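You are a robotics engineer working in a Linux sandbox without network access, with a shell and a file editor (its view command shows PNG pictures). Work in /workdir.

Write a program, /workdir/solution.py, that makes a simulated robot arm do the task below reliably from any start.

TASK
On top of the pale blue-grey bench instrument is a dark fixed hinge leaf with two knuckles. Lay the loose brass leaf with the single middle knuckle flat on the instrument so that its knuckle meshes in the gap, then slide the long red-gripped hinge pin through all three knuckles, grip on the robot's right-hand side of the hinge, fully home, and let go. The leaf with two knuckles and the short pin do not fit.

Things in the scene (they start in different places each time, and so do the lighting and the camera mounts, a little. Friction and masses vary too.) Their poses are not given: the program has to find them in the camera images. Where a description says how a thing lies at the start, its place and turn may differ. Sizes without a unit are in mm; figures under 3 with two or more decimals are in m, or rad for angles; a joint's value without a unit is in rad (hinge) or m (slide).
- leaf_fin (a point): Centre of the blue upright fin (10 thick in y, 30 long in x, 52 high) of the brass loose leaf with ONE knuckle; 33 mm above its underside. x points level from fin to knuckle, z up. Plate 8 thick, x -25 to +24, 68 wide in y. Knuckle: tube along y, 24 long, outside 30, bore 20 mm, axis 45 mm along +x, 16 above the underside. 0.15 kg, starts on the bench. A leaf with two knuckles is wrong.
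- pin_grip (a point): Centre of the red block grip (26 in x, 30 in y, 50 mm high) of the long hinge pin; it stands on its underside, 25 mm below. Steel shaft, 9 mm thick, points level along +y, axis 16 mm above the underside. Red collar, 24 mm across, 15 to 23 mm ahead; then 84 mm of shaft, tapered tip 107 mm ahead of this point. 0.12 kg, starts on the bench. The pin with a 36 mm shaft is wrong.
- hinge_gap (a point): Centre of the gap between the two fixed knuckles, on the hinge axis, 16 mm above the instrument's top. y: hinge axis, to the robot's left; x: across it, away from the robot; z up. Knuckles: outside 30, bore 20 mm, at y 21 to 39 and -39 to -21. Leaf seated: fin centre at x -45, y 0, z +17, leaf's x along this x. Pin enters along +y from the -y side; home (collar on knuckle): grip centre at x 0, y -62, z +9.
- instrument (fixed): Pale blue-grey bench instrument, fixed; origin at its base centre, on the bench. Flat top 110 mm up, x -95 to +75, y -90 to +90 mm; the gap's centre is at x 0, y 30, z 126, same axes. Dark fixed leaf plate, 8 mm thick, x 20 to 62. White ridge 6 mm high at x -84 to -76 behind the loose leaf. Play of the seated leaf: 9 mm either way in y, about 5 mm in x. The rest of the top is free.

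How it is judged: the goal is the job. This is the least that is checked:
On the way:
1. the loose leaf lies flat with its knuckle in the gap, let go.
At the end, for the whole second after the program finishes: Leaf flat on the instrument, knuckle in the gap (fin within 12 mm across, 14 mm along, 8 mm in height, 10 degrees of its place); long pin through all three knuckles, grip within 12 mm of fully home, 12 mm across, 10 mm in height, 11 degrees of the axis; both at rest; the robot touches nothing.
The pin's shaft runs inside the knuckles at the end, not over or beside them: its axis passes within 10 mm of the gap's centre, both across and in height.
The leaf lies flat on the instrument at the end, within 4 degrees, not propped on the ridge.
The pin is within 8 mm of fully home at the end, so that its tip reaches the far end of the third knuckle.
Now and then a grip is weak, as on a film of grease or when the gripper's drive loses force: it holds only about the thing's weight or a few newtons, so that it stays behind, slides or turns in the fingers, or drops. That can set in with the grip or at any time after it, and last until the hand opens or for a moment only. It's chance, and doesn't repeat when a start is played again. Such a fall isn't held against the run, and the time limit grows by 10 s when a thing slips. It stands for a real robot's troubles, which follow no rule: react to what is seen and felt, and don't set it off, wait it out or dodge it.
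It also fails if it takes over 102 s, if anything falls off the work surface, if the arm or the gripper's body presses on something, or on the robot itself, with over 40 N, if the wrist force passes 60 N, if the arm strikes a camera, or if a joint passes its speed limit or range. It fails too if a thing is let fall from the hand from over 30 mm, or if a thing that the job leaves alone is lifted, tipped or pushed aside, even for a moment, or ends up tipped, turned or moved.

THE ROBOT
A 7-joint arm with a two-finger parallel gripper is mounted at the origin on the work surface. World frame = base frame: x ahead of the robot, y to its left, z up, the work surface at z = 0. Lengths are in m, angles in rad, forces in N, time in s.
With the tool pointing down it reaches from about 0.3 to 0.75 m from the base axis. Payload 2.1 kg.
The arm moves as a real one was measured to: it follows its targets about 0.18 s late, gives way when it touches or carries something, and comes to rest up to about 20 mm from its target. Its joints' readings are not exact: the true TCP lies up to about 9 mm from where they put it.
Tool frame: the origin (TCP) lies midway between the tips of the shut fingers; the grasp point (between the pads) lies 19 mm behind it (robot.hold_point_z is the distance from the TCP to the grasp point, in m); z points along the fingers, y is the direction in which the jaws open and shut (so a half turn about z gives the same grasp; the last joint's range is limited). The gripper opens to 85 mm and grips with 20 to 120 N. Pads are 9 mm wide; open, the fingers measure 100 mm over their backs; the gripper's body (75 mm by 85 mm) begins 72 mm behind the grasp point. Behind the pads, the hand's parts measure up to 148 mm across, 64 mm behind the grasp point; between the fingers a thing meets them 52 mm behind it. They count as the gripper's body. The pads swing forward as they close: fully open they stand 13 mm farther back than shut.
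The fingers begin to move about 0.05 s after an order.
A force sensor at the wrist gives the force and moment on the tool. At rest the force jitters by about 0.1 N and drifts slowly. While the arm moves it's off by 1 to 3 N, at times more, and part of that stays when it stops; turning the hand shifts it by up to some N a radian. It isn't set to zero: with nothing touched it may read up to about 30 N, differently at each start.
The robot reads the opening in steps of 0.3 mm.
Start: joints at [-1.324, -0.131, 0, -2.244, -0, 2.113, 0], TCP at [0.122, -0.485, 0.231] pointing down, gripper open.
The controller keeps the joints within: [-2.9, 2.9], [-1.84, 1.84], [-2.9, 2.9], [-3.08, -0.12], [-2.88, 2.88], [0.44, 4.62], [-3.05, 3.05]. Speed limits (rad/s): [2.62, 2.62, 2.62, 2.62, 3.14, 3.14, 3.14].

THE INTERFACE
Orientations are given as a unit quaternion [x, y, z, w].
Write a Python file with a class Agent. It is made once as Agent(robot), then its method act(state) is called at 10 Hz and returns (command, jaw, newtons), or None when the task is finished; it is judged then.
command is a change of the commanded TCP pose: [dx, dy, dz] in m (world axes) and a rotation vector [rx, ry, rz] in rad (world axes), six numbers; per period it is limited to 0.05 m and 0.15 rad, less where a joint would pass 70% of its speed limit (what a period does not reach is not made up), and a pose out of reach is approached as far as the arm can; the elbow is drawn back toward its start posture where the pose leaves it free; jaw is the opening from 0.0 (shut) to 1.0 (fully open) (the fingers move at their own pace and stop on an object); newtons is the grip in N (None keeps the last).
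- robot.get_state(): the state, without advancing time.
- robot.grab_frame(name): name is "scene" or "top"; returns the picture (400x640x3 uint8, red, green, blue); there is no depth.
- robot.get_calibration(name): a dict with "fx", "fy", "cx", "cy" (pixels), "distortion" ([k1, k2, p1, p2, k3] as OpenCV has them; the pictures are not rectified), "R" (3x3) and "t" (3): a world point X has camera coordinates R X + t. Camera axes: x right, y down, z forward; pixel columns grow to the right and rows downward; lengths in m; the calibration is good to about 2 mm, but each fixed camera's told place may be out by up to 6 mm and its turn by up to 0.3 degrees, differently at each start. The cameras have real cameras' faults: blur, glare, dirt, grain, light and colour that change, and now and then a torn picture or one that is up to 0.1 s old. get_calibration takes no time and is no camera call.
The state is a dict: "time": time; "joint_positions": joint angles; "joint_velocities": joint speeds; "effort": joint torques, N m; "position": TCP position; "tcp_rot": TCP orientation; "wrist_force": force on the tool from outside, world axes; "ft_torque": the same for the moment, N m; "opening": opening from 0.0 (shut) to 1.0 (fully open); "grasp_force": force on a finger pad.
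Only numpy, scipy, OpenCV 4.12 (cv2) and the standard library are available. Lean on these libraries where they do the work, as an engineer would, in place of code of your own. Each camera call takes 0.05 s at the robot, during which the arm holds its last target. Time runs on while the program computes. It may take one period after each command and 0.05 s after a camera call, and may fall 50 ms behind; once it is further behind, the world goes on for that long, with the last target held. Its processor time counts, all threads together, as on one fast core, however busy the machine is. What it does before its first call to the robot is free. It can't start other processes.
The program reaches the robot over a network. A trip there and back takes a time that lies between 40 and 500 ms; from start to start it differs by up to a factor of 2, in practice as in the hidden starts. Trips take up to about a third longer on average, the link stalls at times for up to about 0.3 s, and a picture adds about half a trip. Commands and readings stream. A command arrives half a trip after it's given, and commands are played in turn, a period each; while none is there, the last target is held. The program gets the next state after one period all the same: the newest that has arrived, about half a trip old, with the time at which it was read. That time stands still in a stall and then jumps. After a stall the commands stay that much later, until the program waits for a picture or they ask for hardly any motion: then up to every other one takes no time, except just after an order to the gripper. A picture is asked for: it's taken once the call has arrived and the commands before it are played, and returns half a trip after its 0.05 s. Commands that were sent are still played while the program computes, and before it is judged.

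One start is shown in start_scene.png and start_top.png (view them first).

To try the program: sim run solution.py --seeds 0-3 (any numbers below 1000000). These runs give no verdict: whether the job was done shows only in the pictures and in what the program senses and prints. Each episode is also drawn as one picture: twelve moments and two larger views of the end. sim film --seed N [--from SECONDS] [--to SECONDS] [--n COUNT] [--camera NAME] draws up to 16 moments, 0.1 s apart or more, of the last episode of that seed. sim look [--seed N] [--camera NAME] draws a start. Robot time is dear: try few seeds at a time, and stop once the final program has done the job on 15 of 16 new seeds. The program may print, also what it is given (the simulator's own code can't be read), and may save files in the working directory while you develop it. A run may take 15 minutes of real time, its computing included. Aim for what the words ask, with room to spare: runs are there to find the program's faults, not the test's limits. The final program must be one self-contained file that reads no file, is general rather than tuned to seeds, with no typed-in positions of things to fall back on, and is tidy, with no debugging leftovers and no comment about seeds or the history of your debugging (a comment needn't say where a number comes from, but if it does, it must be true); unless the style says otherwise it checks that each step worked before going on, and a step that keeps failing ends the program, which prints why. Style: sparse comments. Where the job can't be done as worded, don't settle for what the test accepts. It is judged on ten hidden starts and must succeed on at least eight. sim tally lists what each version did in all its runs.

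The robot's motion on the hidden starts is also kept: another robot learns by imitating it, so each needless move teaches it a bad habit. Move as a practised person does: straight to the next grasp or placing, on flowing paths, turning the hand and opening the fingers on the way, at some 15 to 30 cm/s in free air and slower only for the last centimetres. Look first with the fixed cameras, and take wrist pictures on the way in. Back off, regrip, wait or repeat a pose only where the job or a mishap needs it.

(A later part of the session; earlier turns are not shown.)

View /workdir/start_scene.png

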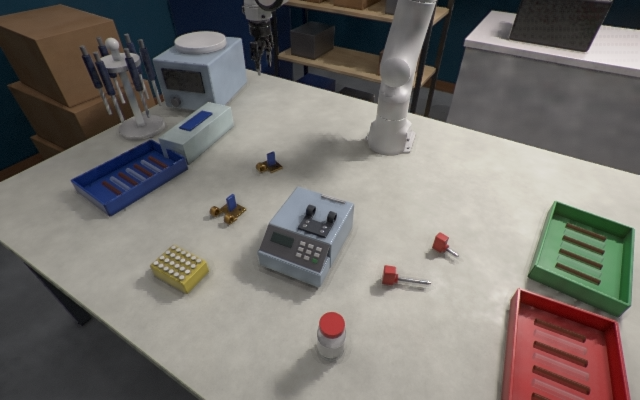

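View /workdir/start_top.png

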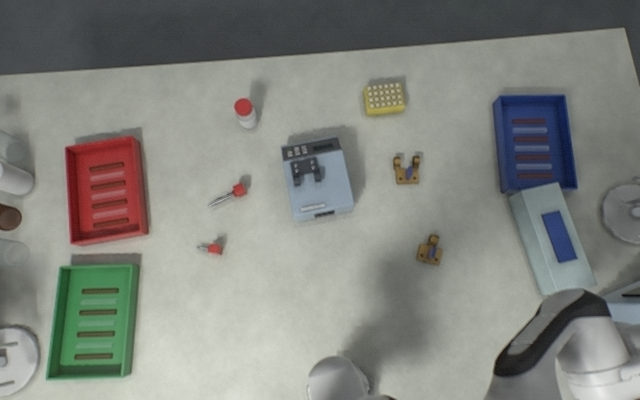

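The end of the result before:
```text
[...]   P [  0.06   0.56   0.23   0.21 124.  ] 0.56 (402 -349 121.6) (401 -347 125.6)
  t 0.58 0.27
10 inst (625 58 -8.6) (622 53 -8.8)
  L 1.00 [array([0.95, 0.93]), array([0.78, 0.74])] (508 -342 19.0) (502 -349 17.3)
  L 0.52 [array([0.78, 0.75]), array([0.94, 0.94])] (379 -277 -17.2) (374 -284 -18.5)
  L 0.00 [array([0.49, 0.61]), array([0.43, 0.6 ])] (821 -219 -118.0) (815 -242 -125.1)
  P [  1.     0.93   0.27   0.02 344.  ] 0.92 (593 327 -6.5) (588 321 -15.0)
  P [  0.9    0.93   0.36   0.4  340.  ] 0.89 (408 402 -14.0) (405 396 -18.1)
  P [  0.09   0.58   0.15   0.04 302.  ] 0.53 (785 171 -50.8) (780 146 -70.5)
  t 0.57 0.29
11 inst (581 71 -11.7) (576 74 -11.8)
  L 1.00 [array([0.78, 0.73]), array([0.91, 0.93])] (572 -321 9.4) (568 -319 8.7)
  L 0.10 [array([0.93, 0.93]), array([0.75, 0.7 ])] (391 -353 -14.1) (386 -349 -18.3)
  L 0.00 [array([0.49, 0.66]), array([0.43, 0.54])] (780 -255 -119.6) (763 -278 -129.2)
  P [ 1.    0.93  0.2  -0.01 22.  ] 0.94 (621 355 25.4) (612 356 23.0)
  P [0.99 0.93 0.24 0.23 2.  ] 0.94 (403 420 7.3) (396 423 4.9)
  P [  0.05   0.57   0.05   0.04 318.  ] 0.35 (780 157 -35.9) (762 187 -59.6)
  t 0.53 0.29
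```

```bash
cd /workdir/dev; mkdir -p ../log; cat > exp_tail.py <<'E'

import pickle
class Agent:
    def __init__(s, robot):
        s.r=robot; s.log=[]; s.pics=[]; s.g=s.run(); s.jaw=1.0; s.N=60; s.tag=''
    def act(s, st):
        s.st=st
        try: c=next(s.g)
        except StopIteration:
            pickle.dump((s.log,s.pics,s.cal,s.info),open('/workdir/log/exp%d.pkl'%int(abs(s.cal['top']['t'][0])*1e6),'wb')); return None
        s.log.append((s.tag,st,s.cmd.copy(),s.jaw))
        return c,s.jaw,s.N
    def to(s,T):
        c=np.r_[T[:3,3]-s.cmd[:3,3],rotvec(T[:3,:3]@s.cmd[:3,:3].T)]; s.cmd=T; return c
    def cur(s): return pose(s.st['position'],Rotation.from_quat(s.st['tcp_rot']).as_matrix())
    def move(s,T,v=0.2,lin=False):
        A=s.cmd; d=np.r_[T[:3,3]-A[:3,3],rotvec(T[:3,:3]@A[:3,:3].T)]
        n=max(1 if lin else 4,int(max(np.linalg.norm(d[:3])/v,np.linalg.norm(d[3:])/.7)*10*(1 if lin else 1.3)))
        for i in range(1,n+1):
            u=i/n; yield s.to(nudge(A,d*(u if lin else u*u*(3-2*u))))
    def wait(s,n):
        for _ in range(n): yield np.zeros(6)
    def reach(s,T,v=.2,k=2):
        yield from s.move(nudge(T,s.off),v); yield from s.wait(10)
        for _ in range(k):
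            C=s.cur(); e=np.r_[T[:3,3]-C[:3,3],rotvec(T[:3,:3]@C[:3,:3].T)]; s.off=s.off+e
            yield from s.move(nudge(T,s.off),v); yield from s.wait(8)
    def snap(s):
        s.pics.append((s.tag,{n:s.r.grab_frame(n) for n in('scene','top')},s.r.get_state()))
    def run(s):
        s.cal={n:s.r.get_calibration(n) for n in('scene','top')}; s.snap(); s.cmd=s.cur(); s.off=np.zeros(6)
        V=[View(Camera(s.cal[n]),[s.pics[0][1][n]]) for n in('scene','top')]
        avg=lambda P:pose((P[0][:3,3]+P[1][:3,3])/2,P[0][:3,:3])
        T=find_instrument(V)[1]; H=avg(settle(V,INSTRUMENT,[T,T])[1])
        L=avg(max([f[0] for _,f in find_leaves(V)],key=lambda f:f[1])[2])
        P=avg(max(find_pins(V)[:2],key=lambda f:f[3])[5][1]); s.info=(H,L,P)
        down=np.diag([1.,-1,-1]); G=lambda T,p,a=0:T@pose(np.array(p)*MM,turn(a*Z)@down)
        s.tag='toleaf'; s.jaw=.55
        yield from s.reach(G(L,(0,0,50))); s.snap()
        s.tag='down'; yield from s.reach(G(L,(0,0,-12)),.08); s.snap()
        s.tag='close'; s.jaw=0; yield from s.wait(12); s.snap()
        s.tag='lift'; yield from s.reach(G(L,(0,0,160)),k=0)
        s.tag='hover'; yield from s.reach(G(H,(-45,0,17-12+45))); s.snap()
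        s.tag='creep'
        for d in (X,-X,Y,-Y):
            yield from s.move(nudge(s.cmd,np.r_[d*.012,0,0,0]),.005,True); yield from s.wait(5)
        s.tag='hover2'; yield from s.reach(G(H,(-45,0,17-12+15)),.08); s.snap()
        s.tag='press'; f0=s.st['wrist_force']
        for i in range(50):
            if s.st['wrist_force'][2]-f0[2]>12: break
            yield s.to(nudge(s.cmd,np.r_[0,0,-.001,0,0,0]))
        yield from s.wait(8); s.snap()
        yield from s.move(nudge(s.cmd,np.r_[0,0,.006,0,0,0]))
        s.tag='open'; s.jaw=.55; yield from s.wait(8)
        s.tag='up'; yield from s.reach(G(H,(-45,0,90)),k=0); s.snap()
        s.tag='topin'; yield from s.reach(G(P,(0,0,170),np.pi/2),k=0);s.snap()
        yield from s.reach(G(P,(0,0,45),np.pi/2)); s.snap()
        s.tag='down'; yield from s.reach(G(P,(0,0,-10),np.pi/2),.08)
        s.tag='closep'; s.jaw=0; yield from s.wait(10); s.snap()
        s.tag='lift'; yield from s.reach(G(P,(0,0,190),np.pi/2),k=0);s.snap()
        yield from s.reach(G(H,(0,-160,80),np.pi/2),k=0)
        s.tag='pre'; yield from s.reach(G(H,(0,-160,9-10+3),np.pi/2),.1); s.snap()
        s.tag='insert'; f0=s.st['wrist_force']
        for i in range(65):
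            if np.linalg.norm(s.st['wrist_force']-f0)>12: break
            yield s.to(nudge(s.cmd,np.r_[H[:3,1]*.002,0,0,0]))
        yield from s.wait(8); s.snap()
        s.tag='open'; s.jaw=.6; yield from s.wait(8)
        yield from s.move(nudge(s.cmd,np.r_[0,0,.08,0,0,0]));yield from s.wait(5);s.snap()
E
cat vis.py exp_tail.py > exp.py; cd ..; sim run dev/exp.py --seeds 1; ls log
```

```text
seed 1: ran (84.5 s, 0.65 s of it while the program computed)
  peaks (forces smoothed over 0.04 s; joint_speed as a share of its limit): {'wrist_N': 14.2, 'joint_speed': 0.23}
seed 1 drawn, picture: /workdir/pics/film_13_1.png
1 run
exp38205.pkl
```

View /workdir/pics/film_13_1.png

```bash
cd /workdir/dev; cat > a1.py <<'E'
import pickle,sys
from vis import *
np.set_printoptions(suppress=True,linewidth=220,precision=1)
log,pics,cal,info=pickle.load(open('../log/exp38205.pkl','rb'))
def plot(series,t,path,marks):
    W,Hh=1900,230;ims=[]
    for name,ys in series:
        ys=np.array(ys).reshape(len(t),-1);im=np.full((Hh,W,3),255,np.uint8);lo,hi=ys.min(),ys.max()+1e-9
        xs=(t-t[0])/(t[-1]-t[0])*(W-1)
        for x,m in marks: 
            xx=int((x-t[0])/(t[-1]-t[0])*(W-1));cv2.line(im,(xx,0),(xx,Hh),(220,220,220));cv2.putText(im,m,(xx,Hh-5),0,.4,(0,0,0))
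        y0=int(Hh-10-(0-lo)/(hi-lo)*(Hh-20));cv2.line(im,(0,y0),(W,y0),(180,180,180))
        for k in range(ys.shape[1]):
            cv2.polylines(im,[np.c_[xs,Hh-10-(ys[:,k]-lo)/(hi-lo)*(Hh-20)].astype(np.int32)],False,[(0,0,220),(0,160,0),(220,0,0)][k%3],1,cv2.LINE_AA)
        cv2.putText(im,'%s [%.2f %.2f]'%(name,lo,hi),(5,15),0,.5,(0,0,0));ims.append(im)
    cv2.imwrite(path,np.vstack(ims))
if __name__=='__main__':
  t=np.array([l[1]['time'] for l in log]);p=np.array([l[1]['position'] for l in log]);c=np.array([l[2][:3,3] for l in log])
  re=np.array([rotvec(Rotation.from_quat(l[1]['tcp_rot']).as_matrix()@l[2][:3,:3].T) for l in log])
  F=np.array([l[1]['wrist_force'] for l in log]);M=np.array([l[1]['ft_torque'] for l in log])
  marks=[(t[i],log[i][0]) for i in range(len(log)) if i==0 or log[i][0]!=log[i-1][0]]
  plot([('p',p),('err mm',np.clip((p-c)*1e3,-25,25)),('rot deg',np.clip(np.degrees(re),-4,4)),('F',F-F[0]),('M',M-M[0]),('open',[[l[1]['opening']*85,l[1]['grasp_force']] for l in log])],t,'../pics/r.png',marks)
  for i,l in enumerate(log):
    if l[0] in('creep','press','insert','close'): print(l[0],'%.2f'%t[i],c[i]*1e3,p[i]*1e3,F[i]-F[0],'%.1f %.1f'%(l[1]['opening']*85,l[1]['grasp_force']))
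E
python3 a1.py
```

View /workdir/pics/r.png

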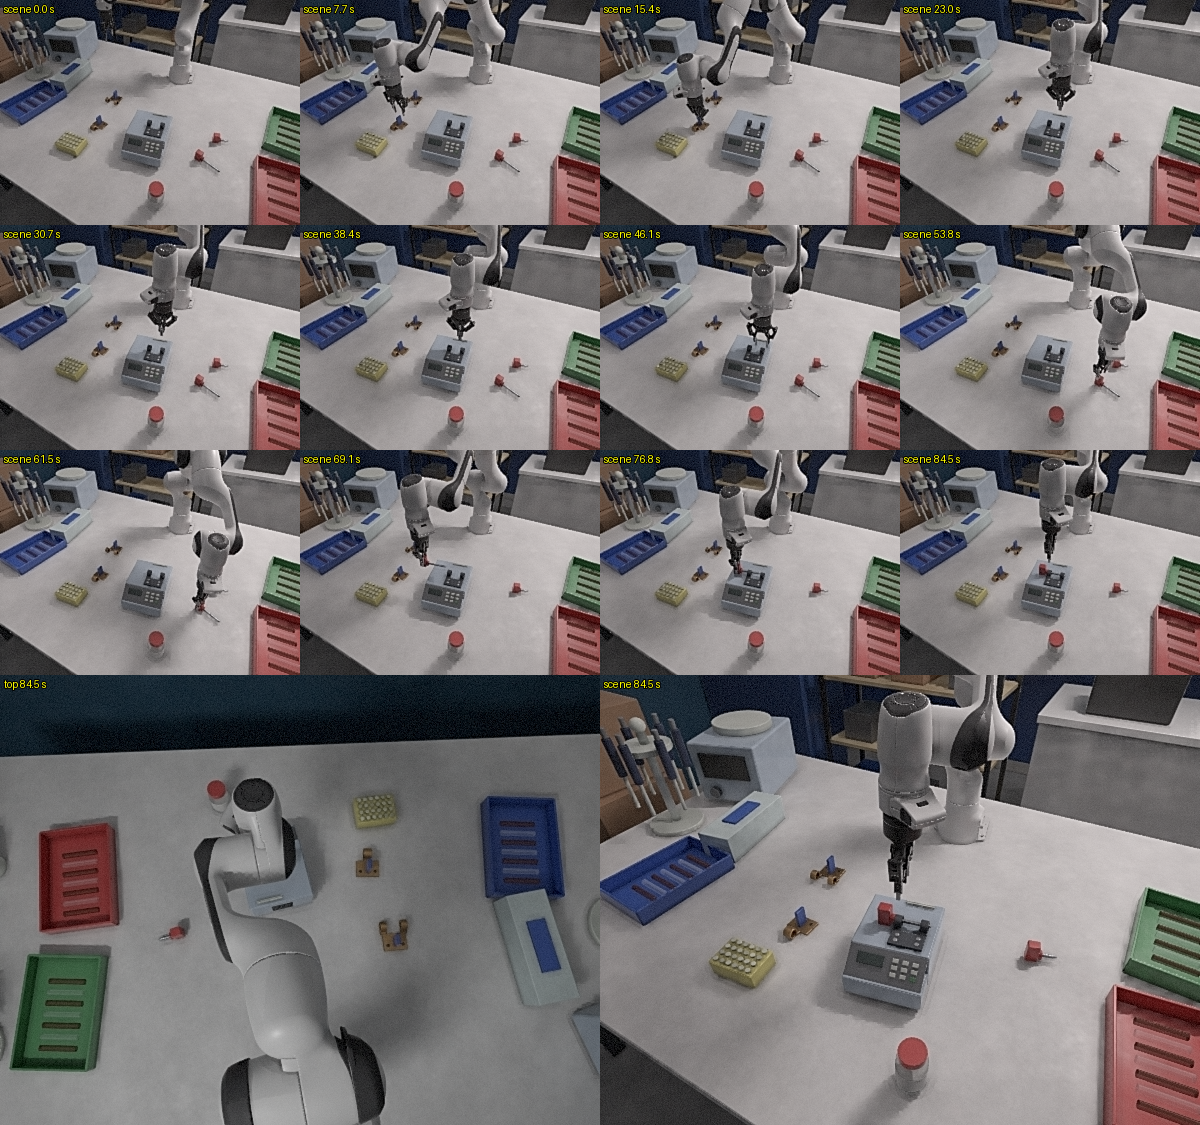

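```text
close 13.10 [ 625.8 -200.9   21.7] [ 623.6 -201.5   21. ] [0.7 2.4 0.3] 46.7 0.0
close 13.65 [ 625.8 -200.9   21.7] [ 623.6 -201.5   21. ] [0.7 2.6 0.3] 46.7 0.0
close 13.75 [ 625.8 -200.9   21.7] [ 623.6 -201.5   21. ] [0.7 2.5 0.2] 43.1 0.0
close 13.85 [ 625.8 -200.9   21.7] [ 623.7 -201.5   21. ] [0.9 2.4 0.1] 28.3 0.0
close 13.95 [ 625.8 -200.9   21.7] [ 623.7 -201.9   21. ] [0.5 2.3 0.3] 13.5 0.1
close 14.05 [ 625.8 -200.9   21.7] [ 624.  -202.3   21.4] [0.2 3.  2.6] 8.8 56.8
close 14.15 [ 625.8 -200.9   21.7] [ 624.  -202.2   21.4] [0.7 2.4 1.4] 8.8 56.7
close 14.25 [ 625.8 -200.9   21.7] [ 624.1 -202.1   21.4] [0.6 2.5 0.5] 9.5 19.8
close 14.35 [ 625.8 -200.9   21.7] [ 624.1 -202.    21.3] [0.8 2.2 0.4] 9.8 6.8
close 14.45 [ 625.8 -200.9   21.7] [ 624.1 -202.1   21.3] [0.5 2.3 0.4] 9.8 6.6
close 14.55 [ 625.8 -200.9   21.7] [ 624.1 -202.1   21.3] [0.7 2.3 0.4] 9.8 6.6
close 14.65 [ 625.8 -200.9   21.7] [ 624.1 -202.1   21.3] [0.8 2.1 0.4] 9.8 6.6
creep 22.71 [543.2 101.4 181.2] [546.3 100.7 176.2] [0.6 2.9 0. ] 0.0 0.0
creep 23.27 [543.7 101.4 181.2] [546.3 100.5 176.2] [0.6 3.  0.2] 0.0 0.0
creep 23.37 [544.2 101.4 181.2] [546.3 100.5 176.2] [0.6 2.9 0.2] 0.0 0.0
creep 23.47 [544.7 101.4 181.2] [546.3 100.5 176.2] [0.6 2.9 0.2] 0.0 0.0
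creep 23.57 [545.2 101.4 181.2] [546.3 100.4 176.2] [0.4 3.  0. ] 0.0 0.0
creep 23.67 [545.7 101.4 181.2] [546.3 100.3 176.2] [0.5 2.9 0.2] 0.0 0.0
creep 23.77 [546.2 101.4 181.2] [546.3 100.2 176.2] [0.7 3.  0.2] 0.0 0.0
creep 23.87 [546.7 101.4 181.2] [546.4 100.1 176.2] [0.5 3.  0.2] 0.0 0.0
creep 23.97 [547.2 101.4 181.2] [546.4 100.  176.2] [0.8 3.2 0.2] 0.0 0.0
creep 24.07 [547.7 101.4 181.2] [546.4  99.9 176.2] [0.7 3.  0.1] 0.0 0.0
creep 24.17 [548.2 101.4 181.2] [546.4  99.8 176.2] [0.5 3.1 0.1] 0.0 0.0
creep 24.27 [548.7 101.4 181.2] [546.4  99.7 176.2] [0.5 2.9 0.1] 0.0 0.0
creep 24.37 [549.2 101.4 181.2] [546.4  99.6 176.2] [0.7 3.  0.1] 0.0 0.0
creep 24.47 [549.7 101.4 181.2] [546.5  99.5 176.2] [0.5 2.9 0.2] 0.0 0.0
creep 24.57 [550.2 101.4 181.2] [546.5  99.4 176.2] [0.4 2.9 0.1] 0.0 0.0
creep 24.67 [550.7 101.4 181.2] [546.5  99.3 176.2] [0.6 3.  0.1] 0.0 0.0
creep 24.77 [551.2 101.4 181.2] [546.5  99.2 176.2] [ 0.7  2.9 -0. ] 0.0 0.0
creep 24.87 [551.7 101.4 181.2] [546.6  99.1 176.2] [0.5 3.  0.1] 0.0 0.0
creep 24.97 [552.2 101.4 181.2] [546.7  99.  176.2] [0.6 2.9 0. ] 0.0 0.0
creep 25.07 [552.7 101.4 181.2] [546.8  98.9 176.2] [0.6 2.9 0.1] 0.0 0.0
creep 25.17 [553.2 101.4 181.2] [546.9  98.8 176.3] [0.6 2.9 0.1] 0.0 0.0
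creep 25.27 [553.7 101.4 181.2] [546.9  98.7 176.3] [0.7 2.9 0.2] 0.0 0.0
creep 25.37 [554.2 101.4 181.2] [547.   98.7 176.3] [0.5 2.9 0.2] 0.0 0.0
creep 25.47 [554.7 101.4 181.2] [547.1  98.6 176.3] [0.5 2.9 0.1] 0.0 0.0
creep 25.57 [554.7 101.4 181.2] [547.2  98.5 176.4] [0.5 3.  0.1] 0.0 0.0
creep 25.67 [554.7 101.4 181.2] [547.5  98.5 176.7] [0.7 2.9 0.1] 0.0 0.0
creep 25.77 [554.7 101.4 181.2] [547.8  98.4 177. ] [0.5 3.1 0. ] 0.0 0.0
creep 25.87 [554.7 101.4 181.2] [548.1  98.4 177.2] [ 0.5  3.2 -0. ] 0.0 0.0
creep 25.97 [554.7 101.4 181.2] [548.2  98.4 177.3] [0.6 3.1 0.1] 0.0 0.0
creep 26.07 [554.2 101.4 181.2] [548.2  98.4 177.4] [0.5 3.  0. ] 0.0 0.0
creep 26.17 [553.7 101.4 181.2] [548.2  98.4 177.4] [0.5 3.  0.1] 0.0 0.0
creep 26.27 [553.2 101.4 181.2] [548.2  98.4 177.4] [0.6 2.9 0. ] 0.0 0.0
creep 26.37 [552.7 101.4 181.2] [548.2  98.4 177.4] [0.6 3.  0.1] 0.0 0.0
creep 26.47 [552.2 101.4 181.2] [548.2  98.4 177.4] [ 0.5  3.  -0.1] 0.0 0.0
creep 26.57 [551.7 101.4 181.2] [548.2  98.5 177.4] [ 0.6  3.  -0.1] 0.0 0.0
creep 26.67 [551.2 101.4 181.2] [548.2  98.6 177.4] [0.5 2.9 0.1] 0.0 0.0
creep 26.77 [550.7 101.4 181.2] [548.2  98.7 177.4] [0.5 2.8 0.1] 0.0 0.0
creep 26.87 [550.2 101.4 181.2] [548.2  98.7 177.4] [0.5 2.8 0.1] 0.0 0.0
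creep 26.97 [549.7 101.4 181.2] [548.2  98.8 177.4] [0.4 2.9 0. ] 0.0 0.0
creep 27.07 [549.2 101.4 181.2] [548.2  98.9 177.4] [0.5 2.8 0.1] 0.0 0.0
creep 27.17 [548.7 101.4 181.2] [548.1  98.9 177.4] [0.6 2.8 0.1] 0.0 0.0
creep 27.27 [548.2 101.4 181.2] [548.1  99.  177.4] [0.5 2.8 0. ] 0.0 0.0
creep 27.37 [547.7 101.4 181.2] [548.1  99.1 177.4] [0.5 2.8 0.1] 0.0 0.0
creep 27.47 [547.2 101.4 181.2] [548.1  99.2 177.4] [ 0.4  2.8 -0. ] 0.0 0.0
creep 27.57 [546.7 101.4 181.2] [548.1  99.3 177.4] [ 0.4  2.8 -0. ] 0.0 0.0
creep 27.67 [546.2 101.4 181.2] [548.1  99.3 177.4] [0.5 2.7 0.2] 0.0 0.0
creep 27.77 [545.7 101.4 181.2] [548.1  99.4 177.4] [0.4 2.9 0.1] 0.0 0.0
creep 27.87 [545.2 101.4 181.2] [548.   99.5 177.4] [ 0.4  2.9 -0. ] 0.0 0.0
creep 27.97 [544.7 101.4 181.2] [548.   99.6 177.4] [ 0.5  2.9 -0. ] 0.0 0.0
creep 28.07 [544.2 101.4 181.2] [548.   99.6 177.4] [0.5 2.8 0.2] 0.0 0.0
creep 28.17 [543.7 101.4 181.2] [548.   99.7 177.4] [0.5 2.9 0.1] 0.0 0.0
creep 28.27 [543.2 101.4 181.2] [548.   99.8 177.4] [0.6 2.8 0.1] 0.0 0.0
creep 28.37 [542.7 101.4 181.2] [547.9  99.9 177.3] [0.7 2.7 0. ] 0.0 0.0
creep 28.47 [542.7 101.4 181.2] [547.7  99.9 177.1] [0.7 2.8 0.1] 0.0 0.0
creep 28.57 [542.7 101.4 181.2] [547.4  99.9 176.8] [ 0.5  2.6 -0. ] 0.0 0.0
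creep 28.67 [542.7 101.4 181.2] [547.1 100.  176.5] [ 0.5  2.7 -0. ] 0.0 0.0
creep 28.77 [542.7 101.4 181.2] [546.8 100.  176.3] [0.7 2.8 0.2] 0.0 0.0
creep 28.87 [542.7 101.4 181.2] [546.7 100.  176.2] [0.6 2.7 0.1] 0.0 0.0
creep 28.97 [542.7 101.9 181.2] [546.7 100.  176.2] [0.6 2.7 0. ] 0.0 0.0
creep 29.07 [542.7 102.4 181.2] [546.7  99.9 176.1] [0.6 2.9 0.1] 0.0 0.0
creep 29.17 [542.7 102.9 181.2] [546.7  99.9 176.1] [0.6 2.9 0.2] 0.0 0.0
creep 29.27 [542.7 103.5 181.2] [546.7 100.  176.1] [0.5 2.7 0. ] 0.0 0.0
creep 29.37 [542.7 104.  181.2] [546.6 100.3 176.1] [0.5 3.  0.1] 0.0 0.0
creep 29.47 [542.7 104.5 181.2] [546.5 100.8 176.1] [0.5 2.9 0. ] 0.0 0.0
creep 29.57 [542.7 105.  181.2] [546.4 101.3 176.1] [0.8 2.8 0.1] 0.0 0.0
creep 29.67 [542.7 105.5 181.2] [546.3 101.9 176.1] [0.8 2.9 0.2] 0.0 0.0
creep 29.77 [542.7 106.1 181.2] [546.2 102.4 176.1] [0.4 2.8 0.1] 0.0 0.0
creep 29.87 [542.7 106.6 181.2] [546.1 102.9 176.1] [0.6 2.8 0.4] 0.0 0.0
creep 29.97 [542.7 107.1 181.2] [546.1 103.3 176.1] [0.7 2.9 0.2] 0.0 0.0
creep 30.07 [542.7 107.6 181.2] [546.  103.8 176.1] [0.6 2.7 0.3] 0.0 0.0
creep 30.17 [542.7 108.2 181.2] [545.9 104.3 176.1] [0.5 2.7 0.1] 0.0 0.0
creep 30.27 [542.7 108.7 181.2] [545.8 104.8 176.1] [0.7 2.8 0.2] 0.0 0.0
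creep 30.37 [542.7 109.2 181.2] [545.7 105.3 176.1] [0.7 2.8 0.2] 0.0 0.0
creep 30.47 [542.7 109.7 181.2] [545.6 105.8 176.1] [0.8 2.8 0.1] 0.0 0.0
creep 30.57 [542.7 110.2 181.2] [545.5 106.3 176.1] [0.7 2.7 0.1] 0.0 0.0
creep 30.67 [542.7 110.8 181.2] [545.4 106.7 176.1] [0.6 2.9 0.1] 0.0 0.0
creep 30.77 [542.7 111.3 181.2] [545.3 107.2 176.1] [ 0.2  2.8 -0. ] 0.0 0.0
creep 30.87 [542.7 111.8 181.2] [545.2 107.7 176.1] [0.4 2.5 0.2] 0.0 0.0
creep 30.97 [542.7 112.3 181.2] [545.1 108.2 176.1] [ 0.7  2.7 -0. ] 0.0 0.0
creep 31.07 [542.7 112.8 181.2] [545.  108.7 176.1] [0.6 2.8 0.2] 0.0 0.0
creep 31.17 [542.7 113.4 181.2] [544.9 109.2 176.1] [0.5 2.7 0.1] 0.0 0.0
creep 31.27 [542.7 113.4 181.2] [544.8 109.7 176.1] [0.7 2.8 0.2] 0.0 0.0
creep 31.37 [542.7 113.4 181.2] [544.7 110.2 176.1] [0.5 2.9 0.4] 0.0 0.0
creep 31.47 [542.7 113.4 181.2] [544.6 110.7 176.1] [0.5 2.7 0.2] 0.0 0.0
creep 31.57 [542.7 113.4 181.2] [544.5 111.1 176.1] [0.5 2.7 0.2] 0.0 0.0
creep 31.67 [542.7 113.4 181.2] [544.5 111.3 176.1] [0.4 2.6 0. ] 0.0 0.0
creep 31.77 [542.7 112.8 181.2] [544.5 111.3 176.1] [0.6 2.6 0.1] 0.0 0.0
creep 31.87 [542.7 112.3 181.2] [544.5 111.3 176.2] [0.4 2.8 0.3] 0.0 0.0
creep 31.97 [542.7 111.8 181.2] [544.5 111.3 176.1] [0.4 2.7 0.2] 0.0 0.0
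creep 32.07 [542.7 111.3 181.2] [544.5 111.3 176.1] [0.4 2.7 0.2] 0.0 0.0
creep 32.17 [542.7 110.8 181.2] [544.5 111.2 176.1] [0.4 2.8 0.3] 0.0 0.0
creep 32.27 [542.7 110.2 181.2] [544.6 110.9 176.1] [0.3 2.7 0.3] 0.0 0.0
creep 32.37 [542.7 109.7 181.2] [544.7 110.4 176.1] [0.5 2.9 0.1] 0.0 0.0
creep 32.47 [542.7 109.2 181.2] [544.8 110.  176.1] [0.4 2.9 0.3] 0.0 0.0
creep 32.57 [542.7 108.7 181.2] [544.9 109.5 176.1] [0.5 2.7 0.2] 0.0 0.0
creep 32.67 [542.7 108.2 181.2] [544.9 109.1 176.1] [0.4 2.8 0.2] 0.0 0.0
creep 32.77 [542.7 107.6 181.2] [545.  108.7 176.1] [0.1 2.9 0.3] 0.0 0.0
creep 32.87 [542.7 107.1 181.2] [545.1 108.2 176.1] [0.6 3.  0.3] 0.0 0.0
creep 32.97 [542.7 106.6 181.2] [545.2 107.8 176.1] [0.3 2.8 0.5] 0.0 0.0
creep 33.07 [542.7 106.1 181.2] [545.3 107.4 176.1] [0.3 3.  0.3] 0.0 0.0
creep 33.17 [542.7 105.5 181.2] [545.4 107.  176.1] [0.3 2.9 0.3] 0.0 0.0
creep 33.27 [542.7 105.  181.2] [545.4 106.6 176.1] [0.7 2.8 0.2] 0.0 0.0
creep 33.37 [542.7 104.5 181.2] [545.5 106.2 176.1] [0.3 2.9 0.1] 0.0 0.0
creep 33.47 [542.7 104.  181.2] [545.6 105.8 176.1] [0.5 3.  0.2] 0.0 0.0
creep 33.57 [542.7 103.5 181.2] [545.7 105.4 176.1] [0.2 3.1 0.1] 0.0 0.0
creep 33.67 [542.7 102.9 181.2] [545.7 105.  176.1] [0.4 3.  0.1] 0.0 0.0
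creep 33.77 [542.7 102.4 181.2] [545.8 104.6 176.1] [0.7 3.  0. ] 0.0 0.0
creep 33.87 [542.7 101.9 181.2] [545.9 104.2 176.1] [0.4 3.  0.1] 0.0 0.0
creep 33.97 [542.7 101.4 181.2] [546.  103.8 176.1] [0.5 2.7 0.1] 0.0 0.0
creep 34.07 [542.7 101.4 181.2] [546.  103.4 176.1] [0.6 2.6 0.2] 0.0 0.0
creep 34.17 [542.7 101.4 181.2] [546.1 103.  176.1] [0.5 2.8 0. ] 0.0 0.0
creep 34.27 [542.7 101.4 181.2] [546.2 102.6 176.1] [0.3 2.9 0.1] 0.0 0.0
creep 34.37 [542.7 101.4 181.2] [546.3 102.3 176.1] [0.4 2.7 0.3] 0.0 0.0
creep 34.47 [542.7 101.4 181.2] [546.3 102.2 176.1] [0.4 2.7 0.3] 0.0 0.0
press 38.37 [552.6 101.9 146.5] [544.8 100.7 145.3] [0.3 2.8 0.4] 0.0 0.0
press 38.92 [552.6 101.9 145.5] [544.8 100.7 145.3] [0.6 2.6 0.3] 0.0 0.0
press 39.02 [552.6 101.9 144.5] [544.8 100.7 145.3] [0.5 2.8 0.3] 0.0 0.0
press 39.12 [552.6 101.9 143.5] [544.8 100.7 145.2] [0.5 2.8 0.5] 0.0 0.0
press 39.23 [552.6 101.9 142.5] [544.7 100.6 144.8] [0.5 3.  0.6] 0.0 0.0
press 39.33 [552.6 101.9 141.5] [544.7 100.6 144.1] [0.2 3.2 0.2] 0.0 0.0
press 39.42 [552.6 101.9 140.5] [544.9 100.7 143.1] [0.3 2.9 0.2] 0.0 0.0
press 39.52 [552.6 101.9 139.5] [545.  100.7 142. ] [0.4 2.9 0.2] 0.0 0.0
press 39.62 [552.6 101.9 138.5] [545.2 100.7 141. ] [0.7 2.7 0.5] 0.0 0.0
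press 39.73 [552.6 101.9 137.5] [545.4 100.8 140. ] [0.5 3.  0.3] 0.0 0.0
press 39.83 [552.6 101.9 136.5] [545.6 100.8 139.1] [0.3 2.9 0.5] 0.0 0.0
press 39.92 [552.6 101.9 135.5] [545.8 100.8 138.2] [0.5 2.5 0.4] 0.0 0.0
press 40.02 [552.6 101.9 134.5] [546.  100.9 137.3] [0.5 2.5 0.2] 0.0 0.0
press 40.12 [552.6 101.9 133.5] [546.2 100.9 136.4] [0.3 2.9 0.3] 0.0 0.0
press 40.23 [552.6 101.9 132.5] [546.3 101.  135.5] [0.5 3.2 0.3] 0.0 0.0
press 40.33 [552.6 101.9 131.5] [546.5 101.  134.5] [0.5 3.  0.2] 0.0 0.0
press 40.42 [552.6 101.9 130.5] [546.7 101.  133.6] [0.6 2.8 0.5] 0.0 0.0
press 40.52 [552.6 101.9 129.5] [546.9 101.1 132.6] [0.5 2.9 0.1] 0.0 0.0
press 40.62 [552.6 101.9 128.5] [547.1 101.1 131.7] [0.7 2.8 0.3] 0.0 0.0
press 40.73 [552.6 101.9 127.5] [547.2 101.1 130.8] [0.4 2.6 0.1] 0.0 0.0
press 40.83 [552.6 101.9 126.5] [547.4 101.2 129.8] [0.7 3.  0.6] 0.0 0.0
press 40.92 [552.6 101.9 125.5] [547.6 101.2 128.9] [0.5 3.  0.7] 0.0 0.0
press 41.02 [552.6 101.9 124.5] [547.8 101.2 127.9] [0.6 3.  0.5] 0.0 0.0
press 41.12 [552.6 101.9 123.5] [547.9 101.2 127. ] [0.9 2.8 0.6] 0.0 0.0
press 41.23 [552.6 101.9 122.5] [548.1 101.3 126. ] [0.5 2.6 0.4] 0.0 0.0
press 41.33 [552.6 101.9 121.5] [548.3 101.3 125.1] [0.5 2.9 0.6] 0.0 0.0
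press 41.42 [552.6 101.9 120.5] [548.4 101.3 124.2] [0.4 2.7 0.8] 0.0 0.0
press 41.52 [552.6 101.9 119.5] [548.6 101.3 123.2] [0.4 2.7 0.6] 0.0 0.0
press 41.62 [552.6 101.9 118.5] [548.8 101.4 122.3] [0.5 2.6 0.1] 0.0 0.0
press 41.73 [552.6 101.9 117.5] [548.9 101.4 121.3] [0.4 3.  0.6] 0.0 0.0
press 41.83 [552.6 101.9 116.5] [549.1 101.4 120.3] [0.5 2.6 0.4] 0.0 0.0
press 41.92 [552.6 101.9 115.5] [549.3 101.4 119.4] [0.5 2.8 0.7] 0.0 0.0
press 42.02 [552.6 101.9 114.5] [549.4 101.5 118.4] [0.5 2.9 0.4] 0.0 0.0
press 42.12 [552.6 101.9 113.5] [549.6 101.5 117.5] [0.3 2.7 0.6] 0.0 0.0
press 42.23 [552.6 101.9 112.5] [549.7 101.5 116.5] [0.3 2.6 0.6] 0.0 0.0
press 42.33 [552.6 101.9 111.5] [549.9 101.5 115.6] [0.7 2.9 0.5] 0.0 0.0
press 42.42 [552.6 101.9 110.5] [550.  101.5 114.6] [-1.2  2.6  6.7] 0.0 3.8
press 42.52 [552.6 101.9 109.5] [550.1 101.5 114.6] [-0.6  2.7  4.2] -0.0 2.2
press 42.62 [552.6 101.9 108.5] [550.1 101.5 114.6] [-0.7  2.7  2.9] -0.0 1.1
press 42.73 [552.6 101.9 107.5] [550.1 101.5 114.6] [-0.8  2.7  3.1] -0.0 1.2
press 42.83 [552.6 101.9 106.5] [550.1 101.5 114.6] [-0.9  2.5  3.6] -0.0 1.7
press 42.92 [552.6 101.9 105.5] [550.1 101.5 114.6] [-1.1  2.4  4. ] -0.0 1.8
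press 43.02 [552.6 101.9 104.5] [550.1 101.5 114.6] [-1.5  2.4  4.8] -0.0 2.2
press 43.12 [552.6 101.9 103.5] [550.1 101.5 114.6] [-1.7  2.3  5.5] -0.0 2.6
press 43.23 [552.6 101.9 102.5] [550.1 101.5 114.6] [-2.2  2.5  6.2] -0.0 3.0
press 43.33 [552.6 101.9 101.5] [550.1 101.5 114.5] [-2.3  2.3  7.1] -0.0 3.4
press 43.42 [552.6 101.9 100.5] [550.1 101.5 114.5] [-2.5  2.3  7.8] -0.0 3.8
press 43.52 [552.6 101.9  99.5] [550.1 101.5 114.5] [-2.8  2.2  8.7] -0.0 4.2
press 43.62 [552.6 101.9  98.5] [550.1 101.5 114.5] [-3.1  2.3  9.4] -0.0 4.6
press 43.73 [552.6 101.9  97.5] [550.1 101.5 114.5] [-3.4  2.1 10.1] -0.0 5.0
press 43.83 [552.6 101.9  97.5] [550.1 101.5 114.4] [-3.6  2.  11. ] 0.0 5.3
press 43.92 [552.6 101.9  97.5] [550.  101.5 114.4] [-3.9  1.9 11.9] 0.0 5.7
press 44.02 [552.6 101.9  97.5] [550.  101.5 114.4] [-4.2  2.  12.5] 0.0 6.1
press 44.12 [552.6 101.9  97.5] [550.  101.5 114.4] [-4.2  2.  12.6] 0.0 6.2
press 44.23 [552.6 101.9  97.5] [550.  101.5 114.4] [-4.3  1.9 12.5] 0.0 6.2
press 44.33 [552.6 101.9  97.5] [550.  101.5 114.4] [-4.4  1.9 12.6] 0.0 6.2
press 44.42 [552.6 101.9  97.5] [550.  101.5 114.4] [-4.3  1.9 12.7] 0.0 6.2
press 44.52 [552.6 101.9  97.5] [550.  101.5 114.4] [-4.3  2.  12.6] 0.0 6.2
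press 44.62 [552.6 101.9  98.4] [550.  101.5 114.4] [-4.1  1.7 12.7] 0.0 6.2
press 45.18 [552.6 101.9 100.5] [550.  101.5 114.4] [-4.3  1.9 12.5] 0.0 6.2
press 45.28 [552.6 101.9 102.5] [550.  101.5 114.4] [-4.3  2.  12.7] 0.0 6.2
press 45.38 [552.6 101.9 103.5] [550.  101.5 114.4] [-4.3  2.  12.5] 0.0 6.2
insert 72.67 [621.7 -45.7 137.7] [623.8 -44.6 128.1] [-2.2  3.2 -1.1] 24.3 59.8
insert 73.22 [621.3 -43.7 137.7] [623.8 -44.6 128.1] [-2.1  3.4 -1. ] 24.3 59.8
insert 73.33 [620.9 -41.8 137.7] [623.8 -44.6 128.1] [-2.2  3.2 -1. ] 24.3 59.8
insert 73.42 [620.5 -39.8 137.7] [623.8 -44.3 128.1] [-2.2  3.  -0.8] 24.3 59.8
insert 73.53 [620.1 -37.9 137.7] [623.7 -43.2 127.9] [-2.4  3.2 -1.4] 24.3 59.8
insert 73.62 [619.6 -35.9 137.7] [623.4 -41.5 127.8] [-2.6  3.5 -1.1] 24.3 59.8
insert 73.72 [619.2 -34.  137.7] [623.  -39.6 127.7] [-2.7  2.8 -1.2] 24.3 59.8
insert 73.83 [618.8 -32.  137.7] [622.6 -37.8 127.7] [-2.2  3.1 -1.5] 24.3 59.8
insert 73.92 [618.4 -30.1 137.7] [622.1 -36.1 127.8] [-2.6  3.3 -1.4] 24.3 59.9
insert 74.03 [617.9 -28.1 137.7] [621.7 -34.4 127.9] [-2.2  3.1 -0.8] 24.3 59.9
insert 74.12 [617.5 -26.2 137.7] [621.2 -32.8 127.9] [-2.6  3.2 -1.3] 24.3 59.9
insert 74.22 [617.1 -24.2 137.7] [620.8 -31.2 127.9] [-1.8  3.1 -1.1] 24.3 59.8
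insert 74.33 [616.7 -22.2 137.7] [621.  -29.9 127.8] [-2.1  3.1 -1.6] 24.3 59.8
insert 74.42 [616.3 -20.3 137.7] [620.8 -28.4 127.5] [-1.9  2.6 -1.3] 24.3 59.8
insert 74.53 [615.8 -18.3 137.7] [620.5 -26.5 127.2] [-2.2  2.9 -1.9] 24.3 59.8
insert 74.62 [615.4 -16.4 137.7] [620.3 -24.5 127.1] [-1.6  2.9 -2.1] 24.3 59.8
insert 74.72 [615.  -14.4 137.7] [620.  -22.4 127.1] [-1.8  2.6 -1.8] 24.3 59.8
insert 74.83 [614.6 -12.5 137.7] [619.6 -20.4 127.1] [-1.8  3.1 -1.9] 24.3 59.8
insert 74.92 [614.1 -10.5 137.7] [619.2 -18.4 127.1] [-1.6  3.2 -1.3] 24.3 59.8
insert 75.03 [613.7  -8.6 137.7] [618.8 -16.4 127.1] [-2.   3.3 -1.7] 24.3 59.8
insert 75.12 [613.3  -6.6 137.7] [618.4 -14.5 127.1] [-1.5  3.  -1.8] 24.3 59.8
insert 75.22 [612.9  -4.6 137.7] [618.  -12.5 127.1] [-1.7  3.  -1.7] 24.3 59.8
insert 75.33 [612.5  -2.7 137.7] [617.6 -10.5 127.1] [-1.8  3.  -1.9] 24.3 59.8
insert 75.42 [612.   -0.7 137.7] [617.1  -8.5 127.1] [-1.7  2.8 -1.9] 24.3 59.8
insert 75.53 [611.6   1.2 137.7] [616.6  -6.5 127.1] [-1.8  2.9 -1.5] 24.3 59.8
insert 75.62 [611.2   3.2 137.7] [616.2  -4.5 127.1] [-1.7  3.1 -1.5] 24.3 59.8
insert 75.72 [610.8   5.1 137.7] [615.7  -2.5 127.2] [-1.5  3.2 -1.4] 24.3 59.8
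insert 75.83 [610.3   7.1 137.7] [615.2  -0.6 127.2] [-1.6  3.  -1.4] 24.3 59.8
insert 75.92 [609.9   9.  137.7] [614.8   1.4 127.2] [-1.5  3.1 -1.9] 24.3 59.8
insert 76.03 [609.5  11.  137.7] [614.3   3.4 127.2] [-2.2  2.8 -1.8] 24.3 59.8
insert 76.12 [609.1  12.9 137.7] [613.8   5.3 127.2] [-2.1  3.2 -1.3] 24.3 59.8
insert 76.22 [608.7  14.9 137.7] [613.4   7.3 127.3] [-2.   3.1 -1.8] 24.3 59.8
insert 76.33 [608.2  16.9 137.7] [612.9   9.3 127.3] [-1.8  3.  -1.6] 24.3 59.8
insert 76.42 [607.8  18.8 137.7] [612.4  11.3 127.3] [-1.6  3.1 -1.6] 24.3 59.8
insert 76.53 [607.4  20.8 137.7] [611.9  13.2 127.3] [-1.8  3.  -1.2] 24.3 59.8
insert 76.62 [607.   22.7 137.7] [611.5  15.2 127.4] [-2.1  3.2 -1.6] 24.3 59.8
insert 76.72 [606.5  24.7 137.7] [611.   17.2 127.4] [-2.   2.9 -1.7] 24.3 59.8
insert 76.83 [606.1  26.6 137.7] [610.5  19.1 127.4] [-1.7  3.  -1.4] 24.3 59.8
insert 76.92 [605.7  28.6 137.7] [610.1  21.1 127.4] [-1.8  3.2 -1.4] 24.3 59.8
insert 77.03 [605.3  30.5 137.7] [609.6  23.1 127.5] [-2.   2.9 -1.1] 24.3 59.8
insert 77.12 [604.9  32.5 137.7] [609.3  24.9 127.5] [-1.6  2.7 -1.8] 24.3 59.8
insert 77.22 [604.4  34.5 137.7] [609.2  26.3 127.4] [-1.6  2.7 -1.5] 24.3 59.8
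insert 77.33 [604.   36.4 137.7] [609.1  27.8 127.2] [-1.6  2.6 -1.7] 24.3 59.8
insert 77.42 [603.6  38.4 137.7] [609.   29.4 127. ] [-1.5  3.  -2.1] 24.3 59.8
insert 77.53 [603.2  40.3 137.7] [608.7  31.6 126.8] [-1.7  3.1 -1.7] 24.3 59.8
insert 77.62 [602.7  42.3 137.7] [608.2  34.1 126.7] [-1.4  2.9 -1.9] 24.3 59.8
insert 77.72 [602.3  44.2 137.7] [607.8  36.4 126.8] [-1.6  2.8 -2. ] 24.3 59.8
insert 77.83 [601.9  46.2 137.7] [607.4  38.4 126.8] [-1.5  3.1 -1.9] 24.3 59.8
insert 77.92 [601.5  48.1 137.7] [607.   40.3 126.8] [-1.4  3.2 -2. ] 24.3 59.8
insert 78.03 [601.1  50.1 137.7] [606.7  42.2 126.8] [-1.7  2.7 -2.2] 24.3 59.8
insert 78.12 [600.6  52.  137.7] [606.2  44.1 126.8] [-1.6  3.1 -2.3] 24.3 59.8
insert 78.22 [600.2  54.  137.7] [606.   44.9 126.9] [-1.1  1.5 -2.3] 24.3 59.8
insert 78.33 [599.8  56.  137.7] [606.   44.9 127. ] [-1.   0.9 -2. ] 24.3 59.8
insert 78.42 [599.4  57.9 137.7] [605.9  45.  127.1] [-1.   0.  -1.9] 24.3 59.8
insert 78.53 [598.9  59.9 137.7] [605.9  45.  127.2] [-0.8 -0.6 -1.8] 24.3 59.8
insert 78.62 [598.5  61.8 137.7] [605.8  45.1 127.2] [-0.4 -1.3 -2. ] 24.3 59.8
insert 78.72 [598.1  63.8 137.7] [605.8  45.1 127.3] [-0.5 -2.2 -2. ] 24.3 59.8
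insert 78.83 [597.7  65.7 137.7] [605.8  45.2 127.3] [-0.3 -2.9 -2. ] 24.3 59.8
insert 78.92 [597.3  67.7 137.7] [605.8  45.2 127.4] [-0.1 -3.8 -2.1] 24.3 59.8
insert 79.03 [596.8  69.6 137.7] [605.8  45.3 127.4] [ 0.1 -4.4 -2.2] 24.3 59.8
insert 79.12 [596.4  71.6 137.7] [605.8  45.3 127.5] [ 0.3 -5.4 -1.9] 24.3 59.8
insert 79.22 [596.   73.5 137.7] [605.8  45.4 127.5] [ 0.3 -6.1 -2.2] 24.3 59.8
insert 79.33 [595.6  75.5 137.7] [605.8  45.4 127.6] [ 0.6 -6.7 -2.1] 24.3 59.8
insert 79.42 [595.1  77.5 137.7] [605.8  45.5 127.6] [ 0.7 -7.3 -2.1] 24.3 59.8
insert 79.53 [594.7  79.4 137.7] [605.8  45.5 127.7] [ 0.7 -8.3 -1.9] 24.3 59.8
insert 79.62 [594.7  79.4 137.7] [605.8  45.5 127.8] [ 1.  -8.9 -2. ] 24.3 59.8
insert 79.72 [594.7  79.4 137.7] [605.8  45.6 127.8] [ 1.2 -9.7 -2. ] 24.3 59.8
insert 79.83 [594.7  79.4 137.7] [605.8  45.6 127.9] [  1.1 -10.4  -2.3] 24.3 59.8
insert 79.92 [594.7  79.4 137.7] [605.8  45.6 127.9] [  1.3 -10.4  -2.2] 24.3 59.8
insert 80.03 [594.7  79.4 137.7] [605.8  45.6 127.9] [  1.3 -10.2  -2. ] 24.3 59.8
insert 80.12 [594.7  79.4 137.7] [605.8  45.6 127.9] [  1.1 -10.1  -2. ] 24.3 59.8
insert 80.22 [594.7  79.4 137.7] [605.8  45.6 127.9] [  1.3 -10.3  -2. ] 24.3 59.8
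insert 80.33 [594.7  79.4 137.7] [605.8  45.6 127.9] [  1.3 -10.1  -2.1] 24.3 59.8
```

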